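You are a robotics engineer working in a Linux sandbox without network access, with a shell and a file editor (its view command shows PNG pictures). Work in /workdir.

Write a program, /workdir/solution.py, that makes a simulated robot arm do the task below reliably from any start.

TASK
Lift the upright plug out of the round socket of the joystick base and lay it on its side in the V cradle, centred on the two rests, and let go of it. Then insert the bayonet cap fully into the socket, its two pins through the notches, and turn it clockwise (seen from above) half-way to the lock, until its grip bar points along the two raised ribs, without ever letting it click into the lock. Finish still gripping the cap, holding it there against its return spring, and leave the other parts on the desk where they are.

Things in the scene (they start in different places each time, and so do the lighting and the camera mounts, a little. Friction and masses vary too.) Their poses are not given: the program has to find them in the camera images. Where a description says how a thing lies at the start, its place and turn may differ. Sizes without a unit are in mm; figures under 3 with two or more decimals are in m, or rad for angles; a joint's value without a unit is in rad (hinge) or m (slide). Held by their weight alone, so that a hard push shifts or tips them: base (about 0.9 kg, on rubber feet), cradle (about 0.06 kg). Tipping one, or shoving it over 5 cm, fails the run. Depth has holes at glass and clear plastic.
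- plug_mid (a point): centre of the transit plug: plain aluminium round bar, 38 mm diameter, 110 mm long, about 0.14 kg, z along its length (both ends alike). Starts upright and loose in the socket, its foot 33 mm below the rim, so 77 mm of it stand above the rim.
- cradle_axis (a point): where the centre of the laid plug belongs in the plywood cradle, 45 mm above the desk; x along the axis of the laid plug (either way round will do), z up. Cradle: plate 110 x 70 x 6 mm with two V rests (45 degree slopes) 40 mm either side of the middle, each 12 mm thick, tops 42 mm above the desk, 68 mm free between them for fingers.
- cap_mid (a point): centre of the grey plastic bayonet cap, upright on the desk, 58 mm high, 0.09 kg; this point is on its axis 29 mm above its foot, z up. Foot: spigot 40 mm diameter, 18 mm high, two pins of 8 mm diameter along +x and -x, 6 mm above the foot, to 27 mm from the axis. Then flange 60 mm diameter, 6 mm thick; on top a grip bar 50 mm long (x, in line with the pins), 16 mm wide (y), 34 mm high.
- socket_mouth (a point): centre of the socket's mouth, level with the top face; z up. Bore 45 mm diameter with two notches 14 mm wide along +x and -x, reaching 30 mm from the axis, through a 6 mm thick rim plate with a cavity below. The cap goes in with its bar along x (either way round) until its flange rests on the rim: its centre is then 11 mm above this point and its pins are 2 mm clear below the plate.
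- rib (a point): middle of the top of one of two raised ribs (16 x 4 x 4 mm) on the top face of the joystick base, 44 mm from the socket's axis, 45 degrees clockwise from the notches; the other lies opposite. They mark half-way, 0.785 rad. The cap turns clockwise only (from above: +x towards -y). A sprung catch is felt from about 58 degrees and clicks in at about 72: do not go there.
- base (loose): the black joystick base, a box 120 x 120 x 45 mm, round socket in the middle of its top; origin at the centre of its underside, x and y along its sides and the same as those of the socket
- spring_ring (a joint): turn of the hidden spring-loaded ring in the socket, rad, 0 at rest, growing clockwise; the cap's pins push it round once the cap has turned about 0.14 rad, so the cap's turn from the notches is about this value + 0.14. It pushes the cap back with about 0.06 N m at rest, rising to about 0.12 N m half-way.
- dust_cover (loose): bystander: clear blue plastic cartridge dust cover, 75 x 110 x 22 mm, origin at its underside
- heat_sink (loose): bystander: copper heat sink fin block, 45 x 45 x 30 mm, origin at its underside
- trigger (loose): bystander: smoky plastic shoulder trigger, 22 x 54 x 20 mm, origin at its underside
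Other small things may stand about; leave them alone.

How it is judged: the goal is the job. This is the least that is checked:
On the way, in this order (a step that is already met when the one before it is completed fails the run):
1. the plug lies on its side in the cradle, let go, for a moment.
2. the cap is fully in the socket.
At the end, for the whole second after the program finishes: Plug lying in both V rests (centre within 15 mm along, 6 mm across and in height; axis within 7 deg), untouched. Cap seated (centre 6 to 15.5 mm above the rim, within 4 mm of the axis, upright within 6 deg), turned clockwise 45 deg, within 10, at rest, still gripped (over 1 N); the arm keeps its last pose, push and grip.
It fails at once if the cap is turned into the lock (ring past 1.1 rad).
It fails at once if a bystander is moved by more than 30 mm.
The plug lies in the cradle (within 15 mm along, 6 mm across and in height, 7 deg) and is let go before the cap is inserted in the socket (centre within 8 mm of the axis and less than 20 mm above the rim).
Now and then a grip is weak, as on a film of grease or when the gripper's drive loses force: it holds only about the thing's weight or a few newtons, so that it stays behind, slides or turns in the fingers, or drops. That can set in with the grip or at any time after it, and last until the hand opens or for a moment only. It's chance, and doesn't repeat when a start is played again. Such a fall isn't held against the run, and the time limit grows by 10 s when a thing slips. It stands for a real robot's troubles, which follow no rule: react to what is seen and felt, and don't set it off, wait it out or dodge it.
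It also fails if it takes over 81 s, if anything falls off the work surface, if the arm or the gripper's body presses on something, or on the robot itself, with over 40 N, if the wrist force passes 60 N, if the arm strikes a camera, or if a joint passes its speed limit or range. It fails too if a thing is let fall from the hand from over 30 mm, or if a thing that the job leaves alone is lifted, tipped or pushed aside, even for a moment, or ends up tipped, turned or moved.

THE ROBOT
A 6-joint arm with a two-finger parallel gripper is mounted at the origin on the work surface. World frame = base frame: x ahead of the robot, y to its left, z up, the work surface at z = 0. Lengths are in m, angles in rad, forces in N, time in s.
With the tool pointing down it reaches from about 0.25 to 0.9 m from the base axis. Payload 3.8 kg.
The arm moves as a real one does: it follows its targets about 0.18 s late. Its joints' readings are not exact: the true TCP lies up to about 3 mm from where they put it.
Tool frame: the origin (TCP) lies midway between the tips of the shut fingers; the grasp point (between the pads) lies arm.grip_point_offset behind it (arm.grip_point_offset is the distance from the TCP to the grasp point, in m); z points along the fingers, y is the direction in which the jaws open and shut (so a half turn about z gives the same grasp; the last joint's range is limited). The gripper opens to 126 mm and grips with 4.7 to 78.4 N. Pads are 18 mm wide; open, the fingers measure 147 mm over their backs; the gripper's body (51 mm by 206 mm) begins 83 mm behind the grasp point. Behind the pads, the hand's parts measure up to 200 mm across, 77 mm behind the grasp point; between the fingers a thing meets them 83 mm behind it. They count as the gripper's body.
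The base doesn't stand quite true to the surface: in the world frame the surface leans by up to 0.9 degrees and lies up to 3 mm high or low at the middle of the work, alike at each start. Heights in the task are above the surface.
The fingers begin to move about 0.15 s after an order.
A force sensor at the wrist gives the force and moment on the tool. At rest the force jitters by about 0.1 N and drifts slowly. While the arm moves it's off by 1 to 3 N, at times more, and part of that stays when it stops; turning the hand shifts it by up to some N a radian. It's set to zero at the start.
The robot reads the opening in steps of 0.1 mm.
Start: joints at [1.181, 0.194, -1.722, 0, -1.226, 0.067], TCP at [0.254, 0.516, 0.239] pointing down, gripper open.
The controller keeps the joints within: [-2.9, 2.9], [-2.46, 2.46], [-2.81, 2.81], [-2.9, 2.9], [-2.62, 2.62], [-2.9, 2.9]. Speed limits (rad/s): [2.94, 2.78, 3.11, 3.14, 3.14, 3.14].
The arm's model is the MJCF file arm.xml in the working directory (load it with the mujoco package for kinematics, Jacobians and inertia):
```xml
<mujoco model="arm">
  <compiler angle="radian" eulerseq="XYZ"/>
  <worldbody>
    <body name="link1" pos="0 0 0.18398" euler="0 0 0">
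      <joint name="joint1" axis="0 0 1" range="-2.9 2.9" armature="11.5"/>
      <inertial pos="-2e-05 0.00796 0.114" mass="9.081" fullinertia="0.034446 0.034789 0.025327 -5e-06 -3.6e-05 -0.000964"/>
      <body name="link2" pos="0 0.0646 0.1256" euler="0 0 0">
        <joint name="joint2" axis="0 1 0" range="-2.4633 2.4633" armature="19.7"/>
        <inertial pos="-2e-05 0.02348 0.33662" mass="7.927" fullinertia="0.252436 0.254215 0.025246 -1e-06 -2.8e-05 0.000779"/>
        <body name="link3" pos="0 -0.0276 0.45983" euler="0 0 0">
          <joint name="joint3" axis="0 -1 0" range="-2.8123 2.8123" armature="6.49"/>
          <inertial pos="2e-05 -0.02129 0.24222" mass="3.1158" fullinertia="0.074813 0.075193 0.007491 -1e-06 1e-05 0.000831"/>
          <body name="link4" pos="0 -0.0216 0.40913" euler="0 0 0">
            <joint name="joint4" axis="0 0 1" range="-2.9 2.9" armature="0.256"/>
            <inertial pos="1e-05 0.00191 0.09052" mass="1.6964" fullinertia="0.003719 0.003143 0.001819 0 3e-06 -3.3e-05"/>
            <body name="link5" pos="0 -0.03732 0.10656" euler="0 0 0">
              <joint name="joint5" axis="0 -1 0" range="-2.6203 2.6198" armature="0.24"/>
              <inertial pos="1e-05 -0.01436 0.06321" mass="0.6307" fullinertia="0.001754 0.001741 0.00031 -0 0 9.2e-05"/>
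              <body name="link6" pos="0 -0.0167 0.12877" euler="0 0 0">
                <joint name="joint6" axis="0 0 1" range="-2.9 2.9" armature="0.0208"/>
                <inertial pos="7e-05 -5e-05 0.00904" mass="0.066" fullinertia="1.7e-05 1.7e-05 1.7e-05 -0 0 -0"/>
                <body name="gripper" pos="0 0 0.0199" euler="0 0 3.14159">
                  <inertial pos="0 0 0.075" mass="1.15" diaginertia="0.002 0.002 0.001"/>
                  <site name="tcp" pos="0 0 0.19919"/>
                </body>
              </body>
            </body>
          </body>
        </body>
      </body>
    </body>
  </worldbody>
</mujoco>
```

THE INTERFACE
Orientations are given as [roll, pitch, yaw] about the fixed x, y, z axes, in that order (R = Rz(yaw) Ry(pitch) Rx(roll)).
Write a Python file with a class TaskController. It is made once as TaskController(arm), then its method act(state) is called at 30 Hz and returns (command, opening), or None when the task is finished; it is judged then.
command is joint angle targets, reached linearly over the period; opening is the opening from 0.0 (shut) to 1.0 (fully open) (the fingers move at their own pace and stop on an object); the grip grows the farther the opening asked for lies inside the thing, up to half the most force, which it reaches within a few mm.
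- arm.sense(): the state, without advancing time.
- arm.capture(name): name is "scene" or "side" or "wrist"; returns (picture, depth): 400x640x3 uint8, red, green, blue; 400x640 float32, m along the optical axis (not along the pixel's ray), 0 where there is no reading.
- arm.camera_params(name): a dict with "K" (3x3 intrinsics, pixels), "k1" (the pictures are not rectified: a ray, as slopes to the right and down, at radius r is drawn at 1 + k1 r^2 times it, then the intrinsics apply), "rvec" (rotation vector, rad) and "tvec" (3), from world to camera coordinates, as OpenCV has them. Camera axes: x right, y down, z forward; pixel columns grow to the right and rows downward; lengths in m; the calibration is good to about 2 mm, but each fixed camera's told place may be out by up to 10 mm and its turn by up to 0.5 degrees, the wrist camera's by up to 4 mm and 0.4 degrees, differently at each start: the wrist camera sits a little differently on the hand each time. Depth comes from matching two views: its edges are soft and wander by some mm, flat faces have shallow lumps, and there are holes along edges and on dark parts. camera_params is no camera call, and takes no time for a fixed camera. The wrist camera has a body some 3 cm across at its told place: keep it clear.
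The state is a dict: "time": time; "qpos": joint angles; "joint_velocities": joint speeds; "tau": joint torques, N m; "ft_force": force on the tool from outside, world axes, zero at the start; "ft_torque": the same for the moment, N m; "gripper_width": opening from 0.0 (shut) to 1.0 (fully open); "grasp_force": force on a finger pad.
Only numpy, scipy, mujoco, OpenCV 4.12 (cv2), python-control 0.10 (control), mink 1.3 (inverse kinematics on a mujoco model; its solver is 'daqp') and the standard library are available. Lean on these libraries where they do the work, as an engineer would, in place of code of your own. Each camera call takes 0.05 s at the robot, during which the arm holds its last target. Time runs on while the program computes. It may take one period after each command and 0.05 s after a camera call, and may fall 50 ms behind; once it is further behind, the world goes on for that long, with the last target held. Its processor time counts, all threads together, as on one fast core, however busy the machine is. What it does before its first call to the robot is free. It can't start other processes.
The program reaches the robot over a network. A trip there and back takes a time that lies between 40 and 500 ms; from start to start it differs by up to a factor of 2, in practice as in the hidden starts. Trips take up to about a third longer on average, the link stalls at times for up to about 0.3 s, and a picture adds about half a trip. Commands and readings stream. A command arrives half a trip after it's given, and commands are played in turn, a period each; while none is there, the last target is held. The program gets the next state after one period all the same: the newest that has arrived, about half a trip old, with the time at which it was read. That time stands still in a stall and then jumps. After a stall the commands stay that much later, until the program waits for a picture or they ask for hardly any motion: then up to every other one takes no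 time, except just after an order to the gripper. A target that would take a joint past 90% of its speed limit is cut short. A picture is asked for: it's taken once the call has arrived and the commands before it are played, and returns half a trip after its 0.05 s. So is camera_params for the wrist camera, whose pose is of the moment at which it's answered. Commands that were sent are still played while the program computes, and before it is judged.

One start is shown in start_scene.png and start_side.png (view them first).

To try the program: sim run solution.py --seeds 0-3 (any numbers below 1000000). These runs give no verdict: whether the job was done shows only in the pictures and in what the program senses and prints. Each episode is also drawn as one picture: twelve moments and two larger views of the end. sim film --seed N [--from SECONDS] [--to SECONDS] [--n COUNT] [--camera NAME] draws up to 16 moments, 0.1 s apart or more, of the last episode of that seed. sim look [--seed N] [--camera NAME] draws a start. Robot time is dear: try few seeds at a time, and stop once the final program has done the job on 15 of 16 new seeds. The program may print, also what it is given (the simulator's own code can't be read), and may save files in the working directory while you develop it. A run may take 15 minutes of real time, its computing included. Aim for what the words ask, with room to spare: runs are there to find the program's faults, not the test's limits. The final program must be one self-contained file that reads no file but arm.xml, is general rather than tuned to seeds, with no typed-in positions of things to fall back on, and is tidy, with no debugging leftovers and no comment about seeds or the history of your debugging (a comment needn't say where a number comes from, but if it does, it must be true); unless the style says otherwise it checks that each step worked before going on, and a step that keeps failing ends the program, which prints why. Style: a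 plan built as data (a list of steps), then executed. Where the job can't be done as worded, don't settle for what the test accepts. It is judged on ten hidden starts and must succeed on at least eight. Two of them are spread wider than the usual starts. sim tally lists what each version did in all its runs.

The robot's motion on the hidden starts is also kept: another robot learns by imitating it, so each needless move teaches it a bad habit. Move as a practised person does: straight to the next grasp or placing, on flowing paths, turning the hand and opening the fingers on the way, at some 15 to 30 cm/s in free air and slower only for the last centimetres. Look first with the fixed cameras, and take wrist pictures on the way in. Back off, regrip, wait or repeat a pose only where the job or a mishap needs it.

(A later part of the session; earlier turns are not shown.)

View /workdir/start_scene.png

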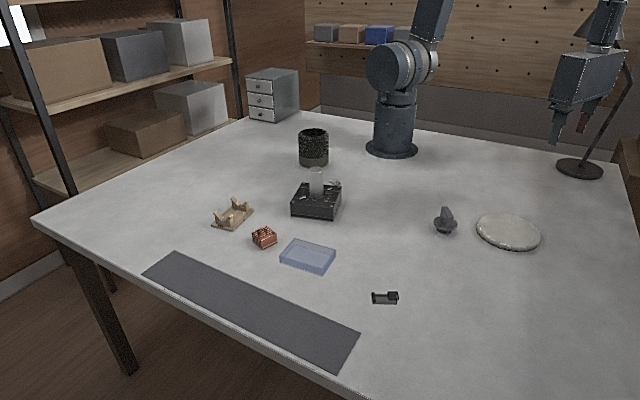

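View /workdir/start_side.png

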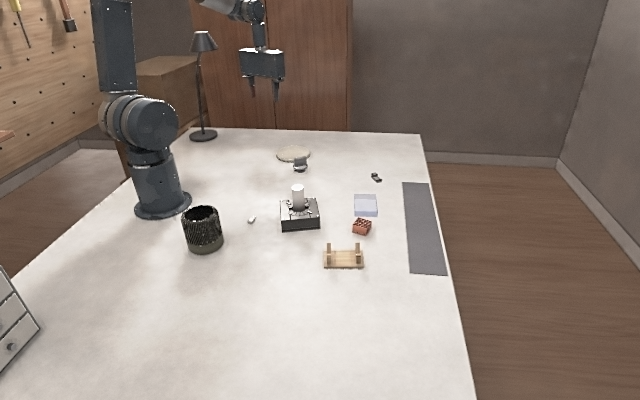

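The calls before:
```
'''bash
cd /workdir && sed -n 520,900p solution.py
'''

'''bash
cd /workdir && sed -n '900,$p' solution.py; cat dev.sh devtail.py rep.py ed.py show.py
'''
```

```text
    def hand(self):
        """Where the hand has been sent."""
        return self.kinematics.hand(self.joints)

    @property
    def sensed_hand(self):
        return self.kinematics.hand(self.state["qpos"])

    @property
    def width(self):
        return self.state["gripper_width"] * FULL_OPENING

    def force(self, readings):
        return np.mean(list(self.forces)[-readings:], axis=0)

    def wait(self, seconds, until=lambda: False):
        for _ in range(round(seconds / PERIOD)):
            if until():
                return True
            yield
        return False

    def move(self, legs, until=lambda: False, swing=SWING):
        """Follow the legs. Brakes and returns True as soon as until() holds."""
        step = np.zeros(6)
        for joints in self.kinematics.trajectory(self.joints, legs, swing):
            if until():
                while np.abs(step).max() > 0.002:
                    step *= 0.7
                    self.joints = self.joints + step
                    yield
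                return True
            step, self.joints = joints - self.joints, joints
            yield
        return False

    def lower(self, legs, threshold, probe, lost):
        """Follow legs that lead down to a contact, and stay where it is felt. True if it was.

        The first two legs lie in free air, where the force sensor's offset is taken. If nothing
        is felt at the end of the last, the hand creeps on by at most the probe distance.
        The descent is broken off as soon as lost() holds.
        """
        unloaded = self.force(8)
        free_air = legs[1][0][2, 3] + 0.002 if legs else np.inf
        goal = (legs[-1][0] if legs else self.hand)[2, 3]

        def touched():
            nonlocal unloaded
            load = self.force(2) - unloaded
            if self.sensed_hand[2, 3] > free_air and norm(load) < 3 * threshold:
                unloaded = 0.85 * unloaded + 0.15 * self.force(1)
                return lost()
            return lost() or load[2] > threshold or norm(load) > 3 * threshold

        felt = legs and (yield from self.move(legs, touched))
        if probe and not felt:
            felt = ((yield from self.wait(0.3, touched))
                    or (yield from self.move([(shift(z=-probe) @ self.hand, CREEP)], touched))
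                    or (yield from self.wait(0.3, touched)))
        if felt:
            # The targets run ahead of the arm: take them back, well back if the stop came early.
            height = self.sensed_hand[2, 3]
            height += 0.003 if height > goal + 0.005 else 0.0003
            eased = self.kinematics.solve(shift(z=height - self.hand[2, 3]) @ self.hand, self.joints)
            self.joints = self.joints if eased is None else eased
        return felt

    def look(self, settle=0.2, blur=0.003):
        """Take a wrist picture as the hand comes to rest; again if it then moved more than blur."""
        yield from self.wait(settle)
        for _ in range(3):
            picture = self.camera.capture()
            self.state = self.arm.sense()
            hand = self.kinematics.hand(self.state["qpos"] - PICTURE_AGE * self.state["joint_velocities"])
            if norm((hand - self.sensed_hand)[:3, 3]) < blur:
                break
        if not self.mount_checked:
            self.mount = shift(y=-pad_offset(picture, self.mount, self.width)) @ self.mount
            self.mount_checked = True
        return WristView(picture, hand, self.mount, self.width)

    def open(self, width=READY_OPENING):
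        self.opening = width
        yield from self.wait(0.3)

    def close(self, width):
        """Grip a thing of the given width, afresh if the grip comes out weak."""
        for _ in range(3):
            self.opening = width - SQUEEZE
            yield from self.wait(0.3)
            yield from self.wait(1.0, lambda: self.grips(width) or self.width < width - 0.005)
            if self.grips(width):
                return
            if abs(self.width - width) > 0.005:
                raise Mishap(f"the fingers stopped at {self.width * 1000:.0f} mm")
            print("the grip is weak: gripping afresh")
            yield from self.open(width + 0.025)
            yield from self.wait(0.1)
        raise Mishap("the grip stays weak")

    def grips(self, width):
        return self.state["grasp_force"] > FIRM_GRIP and abs(self.width - width) < 0.0015


# --------------------------------------------------------------------------------------- job

class Job:
    """What is known about the desk, and the actions that the plan is made of."""

    def __init__(self, robot):
        self.robot, self.kinematics = robot, robot.kinematics
        self.cameras = [Camera(robot.arm, name) for name in ("scene", "side")]
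        self.plug = Thing("plug", plug_shape, (PLUG_RADIUS, PLUG_RADIUS, PLUG_HALF_LENGTH),
                          rests=(spin(), spin(y=np.pi / 2)))
        self.cap = Thing("cap", cap_shape, (0.030, 0.030, CAP_OVER_DESK),
                         rests=(spin(), spin(y=1.7), spin(x=2.1), spin(x=1.2)))
        self.base = Thing("base", base_shape, (BASE_HALF_SIDE, BASE_HALF_SIDE, RIM_HEIGHT))
        self.cradle = Thing("cradle", cradle_shape, (0.055, 0.035, CRADLE_HEIGHT), rests=(spin(),))
        self.things = (self.plug, self.cap, self.base, self.cradle)
        self.clutter = self.unseen = np.empty((0, 3))

    # Planning

    def obstacles(self, *ignored):
        return np.vstack([self.clutter] + [to_world(thing.pose, thing.bulk) for thing in self.things
                                           if thing.held is None and not any(thing is t for t in ignored)])

    def clearance(self, hand, obstacles):
        points = to_local(hand, obstacles)
        gaps = [hand_body_shape(points), finger_shape(points, READY_OPENING)]
        gaps += [thing.shape(to_local(thing.held, points)) for thing in self.things if thing.held is not None]
        return np.min(gaps)

    def room_at(self, hand, thing):
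        """Whether the hand fits at a pose where it takes or leaves the thing."""
        corners = np.array(list(itertools.product((-0.026, 0.026), (-0.103, 0.103), (-0.077,))))
        outward = np.array([0.022, 0.031, 0.039, 0.046])
        fingers = np.array(list(itertools.product((-0.009, 0, 0.009), np.r_[-outward, outward],
                                                  np.linspace(-0.04, 0.0115, 11))))
        return (self.clearance(hand, self.obstacles(thing, self.base, self.cradle)) > 0.003
                and min(part.distance(to_world(hand, fingers)).min() for part in (self.base, self.cradle)) > 0.002
                and hand_body_shape(to_local(hand, self.obstacles())).min() > 0.010
                and to_world(hand, corners)[:, 2].min() > 0.028)

    def passage(self, start, end):
        """Poses from start to end: direct, or by a relaxed wrist if the short turn is beyond the arm."""
        if np.isfinite(self.kinematics.rehearse(self.robot.joints, [start, end])[1]):
            return [start, end]
        middle = (start + end)[:3, 3] / 2 + (0, 0, 0.03)
        return [start, hand_pose(middle, np.arctan2(middle[1], middle[0]), 0), end]

    def route(self, start, end):
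        """Legs through free air."""
        return [leg for a, b in itertools.pairwise(self.passage(start, end)) for leg in self.clear_way(a, b)]

    def clear_way(self, start, end):
        """Straight if that is clear, else arching over what is in the way."""
        obstacles = self.obstacles()
        needed = min(CLEARANCE, *(self.clearance(hand, obstacles) - 0.002 for hand in (start, end)))
        poses = [start] + between(start, end, 0.02, 0.1)[0]
        for rise in (0.0, 0.03, 0.06, 0.1, 0.15):
            arch = [shift(z=rise) @ poses[len(poses) * k // 5] for k in (1, 4) if rise] + [end]
            if all(self.clearance(hand, obstacles) > needed for a, b in zip([start] + arch, arch)
                   for hand in between(a, b, 0.025, 0.25)[0]):
                break
        return [(hand, FAST) for hand in arch]

    def way_out(self):
        """The leg, if one is needed, that draws the open fingers clear of what they are next to."""
        hand = self.robot.hand
        if self.clearance(hand, self.obstacles()) > CLEARANCE:
            return hand, []
        return drawn_back(hand), [(drawn_back(hand), NEAR)]

    def lay_options(self, held):
        """Hand poses that put the plug, held so, on the cradle's axis and then leave it."""
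        tilt = level_tilt(held)
        hands = [hand_pose(self.cradle.pose[:3, 3], heading(self.cradle.pose) + flip, tilt) @ shift(*-held[:3, 3])
                 for flip in (0, np.pi)]
        return [[hand, drawn_back(hand)] for hand in hands if abs(tilt) < STEEPEST and self.room_at(hand, self.plug)]

    def seat_options(self, held):
        """Hand poses that put the cap, held so, fully into the socket and then turn it."""
        return [[plumb(self.base.pose @ upright((0, 0, CAP_OVER_RIM), flip + turn) @ inv(held), held)
                 for turn in (0, HALF_WAY)] for flip in (0, np.pi)]

    def desk_options(self, thing, hand, held):
        """Hand poses that rest a held thing on the nearest free spots, upright if that can be done."""
        x, _, z = held[:3, 2] * (np.sign(-held[2, 2]) if thing is self.plug else 1)
        needed = np.arctan2(x, -z)
        tilt = np.clip(needed, -STEEPEST, STEEPEST)
        left_over = abs(needed - tilt)
        height = thing.size[2] * np.cos(left_over) + SPIGOT_RADIUS * np.sin(left_over)
        stays_toppled = thing is self.cap and left_over > SELF_RIGHTING
        if thing is self.plug and left_over > 0:
            tilt, height = level_tilt(held), PLUG_RADIUS
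        elif stays_toppled:
            tilt, height = needed - np.copysign(lean(thing.pose), needed), TOPPLED_CAP_HEIGHT
        steps = np.arange(-0.24, 0.25, 0.03)
        spots = hand[:2, 3] + np.array(sorted(itertools.product(steps, steps), key=norm))
        free = cKDTree(np.vstack([self.obstacles(thing), self.unseen])[:, :2]).query(spots)[0] > 0.08
        spots = spots[free & (np.abs(norm(spots, axis=1) - 0.55) < 0.12)][:15:5]
        hands = [hand_pose((*spot, height), heading(hand, 1) + np.pi / 2 + turn, tilt) @ shift(*-held[:3, 3])
                 for spot in spots for turn in np.arange(8) * np.pi / 4]
        if stays_toppled:
            # With its bar pointing away from the robot, the next grip can stand it up.
            hands = [end for end in hands if np.cos(heading(end @ held, 2) - heading(end, 3)) > 0.6]
        return [[shift(z=0.06) @ end, end] for end in hands if self.room_at(end, thing)]

    def grips(self, thing):
        """Hand poses that grip the thing as it lies, and its width between the fingers."""
        frame, flips = thing.pose, (0, np.pi)
        if thing is self.plug and lean(frame) < TOPPLED:
            # Gripped at a slant, the plug is laid down by the opposite slant.
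            return [frame @ hand_pose((0, 0, 0.006), azimuth, tilt) for tilt in np.radians([47, 55, 63])
                    for azimuth in np.radians(np.arange(0, 360, 24))], 2 * PLUG_RADIUS
        if thing is self.plug:
            return [hand_pose(frame[:3, 3] + along * frame[:3, 2], heading(frame, 2) + flip, tilt)
                    for along in (0, -0.02, 0.02, -0.04, 0.04) for flip in flips
                    for tilt in np.radians([0, -25, 25])], 2 * PLUG_RADIUS
        if lean(frame) < TOPPLED:
            return [plumb(frame @ hand_pose((0, 0, CAP_GRIP_HEIGHT), flip, 0), np.eye(4)) for flip in flips], BAR_WIDTH
        # A toppled cap is taken across its flange, to be stood up first.
        flange = to_world(frame, np.array([0, 0, -0.008]))
        return [hand_pose(flange, heading(frame, 2) + np.pi, tilt) @ spin(z=flip)
                for flip in flips for tilt in np.radians([39, 50, 0])], FLANGE_DIAMETER

    def choose_grip(self, thing):
        """The grip that takes least effort, counting the way on to where the thing is to go."""
        def to_goal(hand, held):
            if thing is self.plug:
                return self.lay_options(held)
            return self.seat_options(held) if lean(thing.pose) < TOPPLED else []

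        def to_desk(hand, held):
            return self.desk_options(thing, hand, held)

        start, _ = self.way_out()
        for onward, direct in itertools.product((to_goal, to_desk), (True, False)):
            best, least = None, np.inf
            for hand in self.grips(thing)[0]:
                held = inv(hand) @ thing.pose
                way = [start, hand @ VIEWPOINT] if direct else self.passage(start, hand @ VIEWPOINT)
                reached, effort = self.kinematics.rehearse(self.robot.joints, [*way, hand])
                effort += 100 * norm(held[:3, 3])       # an off-centre grip is a last resort
                if effort >= least or not self.room_at(hand, thing):
                    continue
                for poses in onward(hand, held):
                    total = effort + self.kinematics.rehearse(reached, [shift(z=0.07) @ hand, *poses])[1]
                    if thing is self.cap and lean(poses[-1] @ held) > TOPPLED:
                        total += 20                     # and so is leaving the cap toppled
                    if total < least:
                        best, least = hand, total
            if best is not None:
                return best
        raise Mishap(f"there is no way to grip the {thing.name}")

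    def easiest(self, options, start=()):
        """Of several lists of poses, the one that is easiest to go through from here."""
        efforts = [self.kinematics.rehearse(self.robot.joints, [*start, *poses])[1] for poses in options]
        if np.isinf(min(efforts, default=np.inf)):
            raise Mishap("the hand can't get there from how it is now")
        return options[int(np.argmin(efforts))]

    # Sensing

    def unexplained(self, thing, points, margin):
        """The points that belong to nothing but, perhaps, the given thing."""
        for other in self.things:
            if other is not thing:
                points = points[other.distance(points) > margin]
        return points[cKDTree(self.clutter).query(points, distance_upper_bound=0.02)[0] > 0.018]

    def accept(self, thing, guess, points, view):
        """Fit the thing and record its pose if the points bear it out. The plug's z is made to point up."""
        frame = refine(thing.shape, guess, points, view.desk(guess[:3, 3]) + thing.size[2])
        if len(points) < 60 or agreement(thing.shape, frame, points) < 0.8:
            return False
        thing.pose = frame @ spin(x=np.pi) if thing is self.plug and frame[2, 2] < 0 else frame
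        return True

    def measure(self, thing, view):
        """Correct the pose of a thing that is about where it is expected. False if it isn't there."""
        points = self.unexplained(thing, view.points[thing.distance(view.points) < 0.025], 0.008)
        return self.accept(thing, thing.pose, points, view)

    def recognise(self, thing, view):
        """Search the whole of a wrist picture for a thing. False if it isn't there."""
        points = self.unexplained(thing, around(view.points, view.hand[:3, 3], 0.25), 0.008)
        points = points[finger_shape(to_local(view.hand, points), self.robot.width) > 0.01]
        if len(points) < 200:
            return False
        points = around(points, densest(points, norm(thing.size)), norm(thing.size) + 0.015)
        return self.accept(thing, identify(thing, points), points, view)

    def stray_points(self, thing):
        """What the fixed cameras see of a thing that has got away."""
        points = np.vstack([camera.desk_points()[0] for camera in self.cameras])
        points = self.unexplained(thing, points[(points[:, 2] > 0.015) & (points[:, 2] < 0.125)], 0.014)
        in_hand = to_local(self.robot.sensed_hand, points)
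        points = points[np.minimum(hand_body_shape(in_hand), finger_shape(in_hand, self.robot.width)) > 0.02]
        if len(points) < 25:
            raise Mishap(f"the {thing.name} is nowhere to be seen")
        return around(points, densest(points, 0.05), 0.07)

    def measure_held(self, thing, view):
        """Correct the pose in the hand of a thing that may have slid or turned between the pads."""
        points = to_local(view.hand, view.points)
        points = points[(norm(points, axis=1) < 2 * thing.size[2]) & (np.abs(points[:, 1]) < thing.size[1] + 0.002)]
        for other in (self.base, self.cradle):
            points = points[other.distance(to_world(view.hand, points)) > 0.012]
        if len(points) < 60 or not self.holding(thing):
            raise Mishap(f"the {thing.name} is not in the hand")

        def as_held(offsets):
            return thing.shape(to_local(thing.held, offsets))

        slip = fit(as_held, np.eye(4), points, IN_JAWS, gates=(0.03, 0.004))
        if agreement(as_held, slip, points) < 0.9:
            guesses = [spin(y=angle) @ shift(*thing.held[:3, 2] * -slide)
                       for angle in np.radians([-90, -45, 0, 45]) for slide in (-0.015, 0.008, 0.025)]
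            slip = best_fit(as_held, [slip] + guesses, points, 0.004, free=IN_JAWS, gates=(0.05, 0.005), count=200)
        if agreement(as_held, slip, points) < 0.7:
            raise Mishap(f"the {thing.name} is askew in the hand")
        thing.held = slip @ thing.held
        thing.pose = view.hand @ thing.held

    def holding(self, thing):
        return thing.held is not None and self.robot.opening < thing.width < self.robot.width + 0.005

    def bar_grip_error(self):
        """How far the hand is from the proper grip on the cap's bar: distance and angle."""
        hand = inv(self.cap.held)
        return norm(hand[:3, 3] - (0, 0, CAP_GRIP_HEIGHT)), np.pi - lean(hand)

    def cap_turn(self):
        """Turn of the cap's bar from the notches."""
        return (heading(inv(self.base.pose) @ self.cap.pose) + np.pi / 2) % np.pi - np.pi / 2

    def cap_in_socket(self):
        """Whether the cap's recorded pose is fully in the socket."""
        frame = inv(self.base.pose) @ self.cap.pose
        return norm(frame[:2, 3]) < 0.005 and abs(frame[2, 3] - CAP_OVER_RIM) < 0.0025 and lean(frame) < 0.08

    # Moves

    def carry(self, thing, legs):
        if (yield from self.robot.move(legs, lambda: not self.holding(thing))):
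            raise Mishap(f"the {thing.name} slipped out of the fingers")

    def lower(self, thing, legs, threshold, probe=0.0):
        felt = yield from self.robot.lower(legs, threshold, probe, lambda: not self.holding(thing))
        if not self.holding(thing):
            yield from self.robot.move([(shift(z=0.025) @ self.robot.hand, NEAR)])
            raise Mishap(f"the {thing.name} slipped out of the fingers")
        thing.pose = self.robot.hand @ thing.held
        return felt

    def take(self, thing, approach, settle=0.0):
        """Go to the grip that the hand is lined up for, by the given (distance, speed) legs, and close."""
        robot = self.robot
        hands, thing.width = self.grips(thing)
        planned = robot.hand @ inv(VIEWPOINT)
        lined_up = [hand for hand in sorted(hands, key=lambda hand: norm(hand - planned))
                    if hand[:3, 2] @ planned[:3, 2] > np.cos(np.radians(20)) and hand[:3, 0] @ planned[:3, 0] > 0.5]
        hand = next((hand for hand in lined_up if self.room_at(hand, thing)), None)
        if hand is None:
            raise Mishap(f"the {thing.name} can't be gripped as planned")
        unloaded = robot.force(8)
        if (yield from robot.move([(hand @ shift(z=-distance), speed) for distance, speed in approach],
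                                  lambda: norm(robot.force(2) - unloaded) > BUMP)):
            yield from robot.move([(robot.sensed_hand @ shift(z=-0.02), NEAR)])
            raise Mishap("the fingers met something")
        yield from robot.wait(settle)
        yield from robot.close(thing.width)
        thing.held = held = inv(hand) @ thing.pose
        if thing.width != FLANGE_DIAMETER:
            # The closing pads centre the plug or the bar, and square it up.
            thing.held = pose(held[:3, 3] * (1, 0, 1), (0, np.arctan2(held[0, 2], held[2, 2]), 0))
```

```text

    def twist_to(self, angle):
        """Turn the seated cap about its own axis, to the given angle from the notches."""
        cap = self.cap
        cap.pose = self.robot.hand @ cap.held
        remaining = angle - self.cap_turn()
        axis = shift(*cap.pose[:3, 3])
        legs = [(axis @ spin(z=remaining * share) @ inv(axis) @ self.robot.hand, SLOW)
                for share in (0.25, 0.5, 0.75, 1)]
        yield from self.robot.move(legs, swing=TWIST)
        cap.pose = self.robot.hand @ cap.held

    # Steps

    def survey(self):
        """Find everything roughly with the fixed cameras, which the base brings into line."""
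        clouds = [camera.desk_points() for camera in self.cameras]
        bases = [coarse_base(points) for points, _ in clouds]
        middle = np.mean([frame[:3, 3] for frame in bases], axis=0)
        if norm(bases[0][:3, 3] - middle) > 0.025:
            raise Mishap("the fixed cameras disagree about the base")
        for camera, (points, _), frame in zip(self.cameras, clouds, bases):
            points += middle - frame[:3, 3]
            camera.pose = shift(*middle - frame[:3, 3]) @ camera.pose
        self.base.pose = upright(middle, heading(bases[0]))
        self.plug.pose = upright(middle + (0, 0, PLUG_OVER_RIM), 0)
        points = np.vstack([points for points, _ in clouds])
        wood = np.hstack([like_plywood(colours, np.median(colours[::20], axis=0)) for _, colours in clouds])
        keep = wood | (points[:, 2] > 0.012)
        points, wood = points[keep], wood[keep]
        rest = (self.base.distance(points) > 0.015) & (self.plug.distance(points) > 0.02)
        low = rest & clear_of_tall(points, points[rest])
        self.cradle.pose = likeliest("cradle", cradle_shape, CRADLE_HEIGHT,
                                     points[low & wood & (points[:, 2] > 0.014)], points[low], 0.08)
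        rest &= (self.cradle.distance(points) > 0.02) & (points[:, 2] > 0.012)
        self.cap.pose = likeliest("cap", cap_shape, CAP_OVER_DESK,
                                  points[low & rest & (points[:, 2] > 0.04)], points[low & rest], 0.045)
        raised = points[rest]
        cells, counts = np.unique(np.round(raised[self.cap.distance(raised) > 0.02] / 0.012), axis=0,
                                  return_counts=True)
        self.clutter = cells[counts > 1] * 0.012
        self.unseen = np.vstack([camera.holes for camera in self.cameras])
        yield

    def approach(self, name):
        """Go to just short of a grip on the thing, and measure the thing from there."""
        thing, robot = getattr(self, name), self.robot
        start, legs = self.way_out()
        viewpoint = self.choose_grip(thing) @ VIEWPOINT
        viewpoint = viewpoint @ shift(y=np.clip(0.1 * (inv(viewpoint) @ start)[1, 3], -0.02, 0.02))
        robot.opening = max(READY_OPENING, self.grips(thing)[1] + 0.025)
        yield from robot.move(legs + self.route(start, viewpoint))
        view = yield from robot.look()
        if norm((thing.pose - self.base.pose)[:2, 3]) < 0.02:
            self.base.pose = measure_socket(view, self.base.pose)
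        if not self.measure(thing, view):
            raise Mishap(f"the {name} is not where it was expected")
        if norm((thing.pose - self.cradle.pose)[:3, 3]) < 0.07:
            self.measure(self.cradle, view)

    def grip(self, name):
        """Reach in and close; warily if the thing has fallen over, perhaps against something."""
        thing = getattr(self, name)
        speeds = (NEAR, NEAR, SLOW) if lean(thing.pose) < np.radians(10) else (NEAR, GENTLE, ENTER)
        yield from self.take(thing, zip((0.048, 0.012, 0), speeds))

    def carry_plug(self):
        """Draw the plug out, turn it level on the way, and look at it and the cradle together."""
        robot, plug = self.robot, self.plug
        start = robot.hand
        lifted = shift(z=0.09) @ start
        lay, _ = self.easiest(self.lay_options(plug.held), [lifted])
        across = self.cradle.pose[:3, 1]
        viewpoint = shift(*across * np.copysign(0.065, across @ (start - lay)[:3, 3]) + (0, 0, 0.09)) @ lay
        yield from self.carry(plug, [(shift(z=0.03) @ start, NEAR), (lifted, FAST)] + self.route(lifted, viewpoint))
        view = yield from robot.look()
        self.measure_held(plug, view)
        if not (self.measure(self.cradle, view) or self.recognise(self.cradle, view)):
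            raise Mishap("the cradle is not where it was expected")
        self.cradle.pose = upright(self.cradle.pose[:3, 3], heading(self.cradle.pose))

    def lay_plug(self):
        """Lower the plug into the rests, let go, and see that it lies there."""
        robot, plug = self.robot, self.plug
        lay, _ = self.easiest(self.lay_options(plug.held))
        yield from self.lower(plug, [(shift(z=0.038) @ lay, NEAR), (shift(z=0.012) @ lay, NEAR),
                                     (shift(z=0.001) @ lay, GENTLE)], threshold=5.0)
        if (robot.hand - lay)[2, 3] > 0.015:
            raise Mishap("the plug met something above the rests")
        plug.held = None
        yield from robot.open()
        view = yield from robot.look(settle=0)
        if not self.measure(plug, view):
            raise Mishap("the plug is not in the cradle")
        laid = inv(self.cradle.pose) @ plug.pose
        if np.any(np.abs(laid[:3, 3]) > (0.009, 0.005, 0.004)) or abs(laid[0, 2]) < np.cos(np.radians(5)):
            raise Mishap("the plug does not lie centred in both rests")

    def carry_cap(self):
        """Bring the cap over the socket, and look at both together."""
        robot, cap = self.robot, self.cap
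        if not self.holding(cap):
            raise Mishap("the cap is not in the hand")
        if self.cap_in_socket():
            return
        if cap.width != BAR_WIDTH:
            raise Mishap("the cap has to be stood up first")
        start = shift(z=np.clip(0.095 - cap.pose[2, 3], 0.015, 0.055)) @ robot.hand
        legs = [(start, NEAR)]
        for _ in range(2):
            seat, _ = self.easiest(self.seat_options(cap.held))
            yield from self.carry(cap, legs + self.route(start, shift(z=HOVER) @ seat))
            view = yield from robot.look(settle=0.3, blur=0.0015)
            self.measure_held(cap, view)
            self.base.pose = centre_on_edges(view, measure_socket(view, self.base.pose))
            # The camera's errors cancel only if the hand is turned now as it will be in the socket.
            if abs(self.cap_turn()) < np.radians(15):
                break
            start, legs = robot.hand, []
        if self.bar_grip_error()[1] > np.radians(30):
            raise Mishap("the cap has swung round in the fingers")

    def insert_cap(self):
        """Lower the cap through the notches until its flange is felt on the rim."""
        robot, cap = self.robot, self.cap
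        if self.cap_in_socket():
            return
        seat, _ = self.easiest(self.seat_options(cap.held))
        # A joint that reverses sticks for a moment and puts the hand out sideways. The quick first
        # drop sets every joint going downwards, and the slow stretch to the mouth lets them catch up.
        descent = [(HOVER - 0.005, SLOW), (SPIGOT_LENGTH + 0.005, 1.5 * SLOW), (SPIGOT_LENGTH, 2 * CREEP),
                   (SPIGOT_LENGTH - 0.003, ENTER), (0, GENTLE)]
        felt = yield from self.lower(cap, [(shift(z=height) @ seat, speed) for height, speed in descent],
                                     threshold=3.0, probe=0.003)
        if not (felt and self.cap_in_socket()):
            self.measure_held(cap, (yield from robot.look()))
            if not self.cap_in_socket():
                raise Mishap("the cap did not go fully in")

    def secure_cap(self, afresh=False):
        """Grip the seated cap afresh if the grip has weakened or shifted, and press it home again."""
        robot, cap = self.robot, self.cap
        distance, angle = self.bar_grip_error()
        shifted = distance > 0.006 or angle > np.radians(5)
        if robot.grips(BAR_WIDTH) and not (afresh or shifted):
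            return
        yield from robot.open(0.04)
        if shifted:
            yield from self.take(cap, [(0, SLOW)], settle=0.3)
        else:
            yield from robot.close(BAR_WIDTH)
        yield from self.lower(cap, [], threshold=2.0, probe=0.003)

    def turn_cap(self):
        """Turn the cap to the ribs, and on a little if the base is seen to have turned with it."""
        for _ in range(2):
            yield from self.twist_to(HALF_WAY)
            view = yield from self.robot.look()
            if not self.robot.grips(BAR_WIDTH):
                raise Mishap("the grip gave way to the spring")
            self.measure_held(self.cap, view)
            self.base.pose = centre_on_edges(view, fit(base_shape, self.base.pose, view.points))
            error = abs(self.cap_turn() - HALF_WAY)
            if not self.cap_in_socket():
                raise Mishap("the cap has risen from its seat")
            if error < np.radians(4):
                return
            if error > np.radians(15):
                break
        raise Mishap("the bar does not point along the ribs")

    def check_hold(self):
        """See that the grip holds out against the spring."""
        yield from self.robot.wait(0.15)
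        if not self.robot.grips(BAR_WIDTH):
            raise Mishap("the grip gave way to the spring")

    # Remedies

    def unwind_cap(self):
        """Let the spring down gently."""
        yield from self.twist_to(np.radians(-4))

    def release(self, name):
        """Empty the hand, resting what it still holds on the desk unless that is in the socket."""
        thing, robot = getattr(self, name), self.robot
        if self.holding(thing) and not (thing is self.cap and self.cap_in_socket()):
            hand = robot.hand
            lifted = shift(z=max(0.1 - hand[2, 3], 0.0)) @ hand
            above, end = self.easiest(self.desk_options(thing, hand, thing.held), [lifted])
            yield from self.carry(thing, [(lifted, NEAR)] + self.route(lifted, above))
            yield from self.lower(thing, [(shift(z=0.03) @ end, NEAR), (shift(z=0.012) @ end, SLOW),
                                          (shift(z=0.005) @ end, GENTLE)], threshold=3.0, probe=0.012)
        thing.held = None
        yield from robot.open(max(READY_OPENING, robot.width + 0.025))

    def find(self, name):
        """Find a thing that has got away, and see that it has come to rest."""
        thing, robot = getattr(self, name), self.robot
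        expected = thing.pose
        view = yield from robot.look()
        if not (self.measure(thing, view) or self.recognise(thing, view)):
            points = self.stray_points(thing)
            if agreement(thing.shape, expected, points, 0.012) > 0.8:
                return
            start, legs = self.way_out()
            spot = points.mean(axis=0) * (1, 1, 0) + (0, 0, 0.15)
            viewpoint, = self.easiest([[hand_pose(spot, yaw, 0)] for yaw in np.arange(6) * np.pi / 3])
            thing.pose = upright(points.mean(axis=0), 0)
            yield from robot.move(legs + self.route(start, viewpoint))
            if not self.recognise(thing, (yield from robot.look())):
                raise Mishap(f"the {name} is not made out")
        while norm((thing.pose - expected)[:3, 3]) > 0.003:
            expected = thing.pose
            view = yield from robot.look()
            if not (self.measure(thing, view) or self.recognise(thing, view)):
                raise Mishap(f"the {name} has rolled out of sight")
            self.measure(self.cradle, view)


# -------------------------------------------------------------------------------------- plan

@dataclass(frozen=True)
class Step:
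    name: str
    action: Callable
    arguments: tuple = ()
    remedy: tuple = ()          # steps to take after a mishap
    resume: str = ""            # where the plan then goes on; by default at this step


FETCH_PLUG = dict(remedy=(Step("let go of the plug", Job.release, ("plug",)),
                          Step("find the plug", Job.find, ("plug",))), resume="approach the plug")
FETCH_CAP = dict(remedy=(Step("let go of the cap", Job.release, ("cap",)),
                         Step("find the cap", Job.find, ("cap",))), resume="approach the cap")
REGRIP_CAP = dict(remedy=(Step("turn the cap back", Job.unwind_cap, **FETCH_CAP),
                          Step("grip the cap afresh", Job.secure_cap, (True,), **FETCH_CAP)),
                  resume="turn the cap half-way")

PLAN = [
    Step("survey the desk", Job.survey),
    Step("approach the plug", Job.approach, ("plug",), **FETCH_PLUG),
    Step("grip the plug", Job.grip, ("plug",), **FETCH_PLUG),
    Step("carry the plug to the cradle", Job.carry_plug, **FETCH_PLUG),
    Step("lay the plug", Job.lay_plug, **FETCH_PLUG),
    Step("approach the cap", Job.approach, ("cap",), **FETCH_CAP),
    Step("grip the cap", Job.grip, ("cap",), **FETCH_CAP),
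    Step("carry the cap to the socket", Job.carry_cap, **FETCH_CAP),
    Step("insert the cap", Job.insert_cap, resume="carry the cap to the socket"),
    Step("secure the grip", Job.secure_cap, **FETCH_CAP),
    Step("turn the cap half-way", Job.turn_cap, **REGRIP_CAP),
    Step("hold the cap", Job.check_hold, **REGRIP_CAP),
]


class TaskController:
    def __init__(self, arm):
        self.robot = Robot(arm, Kinematics(arm.grip_point_offset))
        self.job = Job(self.robot)
        self.program = self.execute(PLAN)

    def execute(self, plan):
        names, queue, failures = [step.name for step in plan], list(plan), Counter()
        while queue:
            step = queue[0]
            try:
                yield from step.action(self.job, *step.arguments)
            except Mishap as mishap:
                print(f"{self.robot.state['time']:5.1f} s  could not {step.name}: {mishap}")
                failures[step.name] += 1
                if failures[step.name] == MAX_FAILURES:
                    print(f"giving up: failed {MAX_FAILURES} times to {step.name}")
                    return
                queue = [*step.remedy, *(plan[names.index(step.resume):] if step.resume else queue)]
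            else:
                print(f"{self.robot.state['time']:5.1f} s  done: {step.name}")
                queue.pop(0)
        print("the job is done")

    def act(self, state):
        self.robot.update(state)
        try:
            next(self.program)
        except StopIteration:
            return None
        return self.robot.joints, float(np.clip(self.robot.opening / FULL_OPENING, 0, 1))
cat solution.py devtail.py $2 > dev.py; sim run dev.py --seeds $1


# ---- development instrumentation
import pickle as _pk, os as _os
_TC=TaskController
class _Arm:
    def __init__(s,a): s.a=a;s.grip_point_offset=a.grip_point_offset;s.pics=[];s.par={}
    def sense(s): return s.a.sense()
    def camera_params(s,n): s.par[n]=s.a.camera_params(n);return s.par[n]
    def capture(s,n):
        r=s.a.capture(n);s.pics.append((n,r,s.a.sense()));return r
class TaskController(_TC):
    def __init__(s,arm):
        s.A=_Arm(arm);s.log=[];s.notes=[];s.cur=None;super().__init__(s.A)
        global _ctl;_ctl=s
    def act(s,st):
        try: r=super().act(st)
        except Exception:
            import traceback;traceback.print_exc(file=__import__('sys').stdout);r=None
        if r is not None: r=_fault(s,st,r)
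        s.log.append((st,r))
        if r is None:
            _pk.dump(dict(pics=s.A.pics,par=s.A.par,log=s.log,notes=s.notes),open(f'/workdir/data/r_{_os.getpid()}.pkl','wb'));print('end turn %.1f'%np.degrees(s.job.cap_turn()),_f(inv(s.job.base.pose)@s.job.cap.pose),'Fz %.1f'%st['ft_force'][2],'log',_os.getpid())
        return r
def _fault(s,st,r): return r
def _f(T): return '%s r%s'%(np.round(T[:3,3]*1000,1),np.round(np.degrees(Rotation.from_matrix(T[:3,:3]).as_rotvec()),1))
_m=Job.measure
def _measure(j,t,v,*a):
    b=t.pose;_ctl.notes.append((t.name,len(_ctl.A.pics)-1,v.camera,b))
    r=_m(j,t,v,*a);_ctl.notes.append((t.name,len(_ctl.A.pics)-1,v.camera,t.pose))
    print('     seen',r,t.name,np.round(t.pose[:3,3],3),'d',_f(inv(b)@t.pose), ('in cradle %s'%np.round((inv(j.cradle.pose)@t.pose)[:3,3]*1000,1)) if t is j.plug and lean(t.pose)>1 else '');return r
Job.measure=_measure
_h=Job.measure_held
def _held(j,t,v,*a):
    b=t.held;_h(j,t,v,*a);_ctl.notes.append((t.name,len(_ctl.A.pics)-1,v.camera,t.pose));print('     held',t.name,'d',_f(inv(b)@t.held))
Job.measure_held=_held
_s=measure_socket
def measure_socket(v,g):
    T=_s(v,g);_ctl.notes.append(('base',len(_ctl.A.pics)-1,v.camera,T))
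    print('     socket d',_f(inv(g)@T),'yaw %.0f'%np.degrees(heading(T)),'notch %.1f %.1f'%(1000*notch_evidence(v,T),1000*notch_evidence(v,T@spin(z=np.pi/2))));return T
np.set_printoptions(suppress=True)
_r=Job.recognise
def _rec(j,t,v):
    r=_r(j,t,v);print('     recognise',r,_f(t.pose),'lean %.0f'%np.degrees(lean(t.pose)));_ctl.notes.append((t.name,len(_ctl.A.pics)-1,v.camera,t.pose));return r
Job.recognise=_rec
_ce=centre_on_edges
def centre_on_edges(v,g):
    T=_ce(v,g);_ctl.notes.append(('base',len(_ctl.A.pics)-1,v.camera,T));print('     edges d',_f(inv(g)@T),'vs before',_f(inv(_ctl.job.base.pose)@T));return T
from show import *
class Arm:
    grip_point_offset=.0115
    def __init__(s,d): s.d=d;s.i=0;s.st=d['log'][0][0]
    def sense(s): return s.st
    def capture(s,n):
        c,r,s.st=s.d['pics'][s.i];s.i+=1;assert c==n;return r
    def camera_params(s,n): return s.d['par'][n]
def setup(n):
    d=load(n);a=Arm(d);c=S.TaskController(a);list(c.job.survey());return d,a,c
def view(a,c,i):
    a.i=i;p=c.robot.camera.capture();c.robot.state=a.st
    cam=[n[2] for n in a.d['notes'] if n[1]==i]
    return S.WristView(p,c.robot.sensed_hand,S.inv(c.robot.sensed_hand)@cam[0] if cam else c.robot.mount,c.robot.width)
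s=open('solution.py').read()
def rep(a,b):
    global s
    assert s.count(a)==1,(s.count(a),a); s=s.replace(a,b)
def span(a,b,new):
    global s
    i=s.index(a);j=s.index(b,i) if b else len(s);s=s[:i]+new+s[j:]
def save(): open('solution.py','w').write(s)
from util import *
import sys, solution as S
def load(n): return pickle.load(open(f'data/r_{n}.pkl','rb'))
def wire(name):
    c=lambda r,z:[(r*np.cos(a),r*np.sin(a),z) for a in np.linspace(0,6.283,30)]
    rc=lambda x,y,z:[(x,y,z),(-x,y,z),(-x,-y,z),(x,-y,z),(x,y,z)]
    L={'plug':[c(19,55),c(19,-55)],'cap':[c(30,-5),rc(25,8,29)],'base':[rc(60,60,0),c(22.5,0),rc(30,7,0),[(25,-25,4),(37,-37,4)],[(-25,25,4),(-37,37,4)]],
     'cradle':[rc(55,35,-39)]+[[(x,-24,-3),(x,0,-26.9),(x,24,-3)] for x in (-46,-34,34,46)]}
    return [np.array(l)/1000 for l in L[name]]
def show(n):
    d=load(n);p=d['par']['wrist'];o=[]
    for i,(c,(im,dep),st) in enumerate(d['pics']):
        if c!='wrist':continue
        a=cv2.convertScaleAbs(cv2.resize(im[...,::-1],None,fx=2,fy=2,interpolation=cv2.INTER_CUBIC),alpha=1.4)
        for (name,k),(cam,T) in {(n,k):(c,T) for n,k,c,T in d['notes']}.items():
            if k!=i: continue
            for l in wire(name):
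                P=S.to_local(cam,S.to_world(T,l));s=P[:,:2]/P[:,2:];s*=1+p['k1']*(s*s).sum(1)[:,None]
                uv=(s*p['K'][0,0]+p['K'][:2,2])*2+.5
                cv2.polylines(a,[(uv*16).astype('i4')],False,(0,255,0),1,cv2.LINE_AA,4)
        o.append(a[100:660,300:980])
    while len(o)%3:o.append(o[0]*0)
    cv2.imwrite('m.png',np.vstack([np.hstack(o[i:i+3]) for i in range(0,len(o),3)]))
def trace(n,a,b,step=1):
    for st,r in load(n)['log'][::step]:
        if a<st['time']<b and r: print('%.2f'%st['time'],(fk(r[0])[1]*1000).round(1),(fk(st['qpos'])[1]*1000).round(1),'o %.1f w %.1f g %.1f'%(r[1]*126,st['gripper_width']*126,st['grasp_force']),st['ft_force'].round(1),st['ft_torque'].round(2))
if __name__=='__main__':
    if len(sys.argv)>2: trace(sys.argv[1],float(sys.argv[2]),float(sys.argv[3]),int(sys.argv[4]))
    else: show(sys.argv[1])
```

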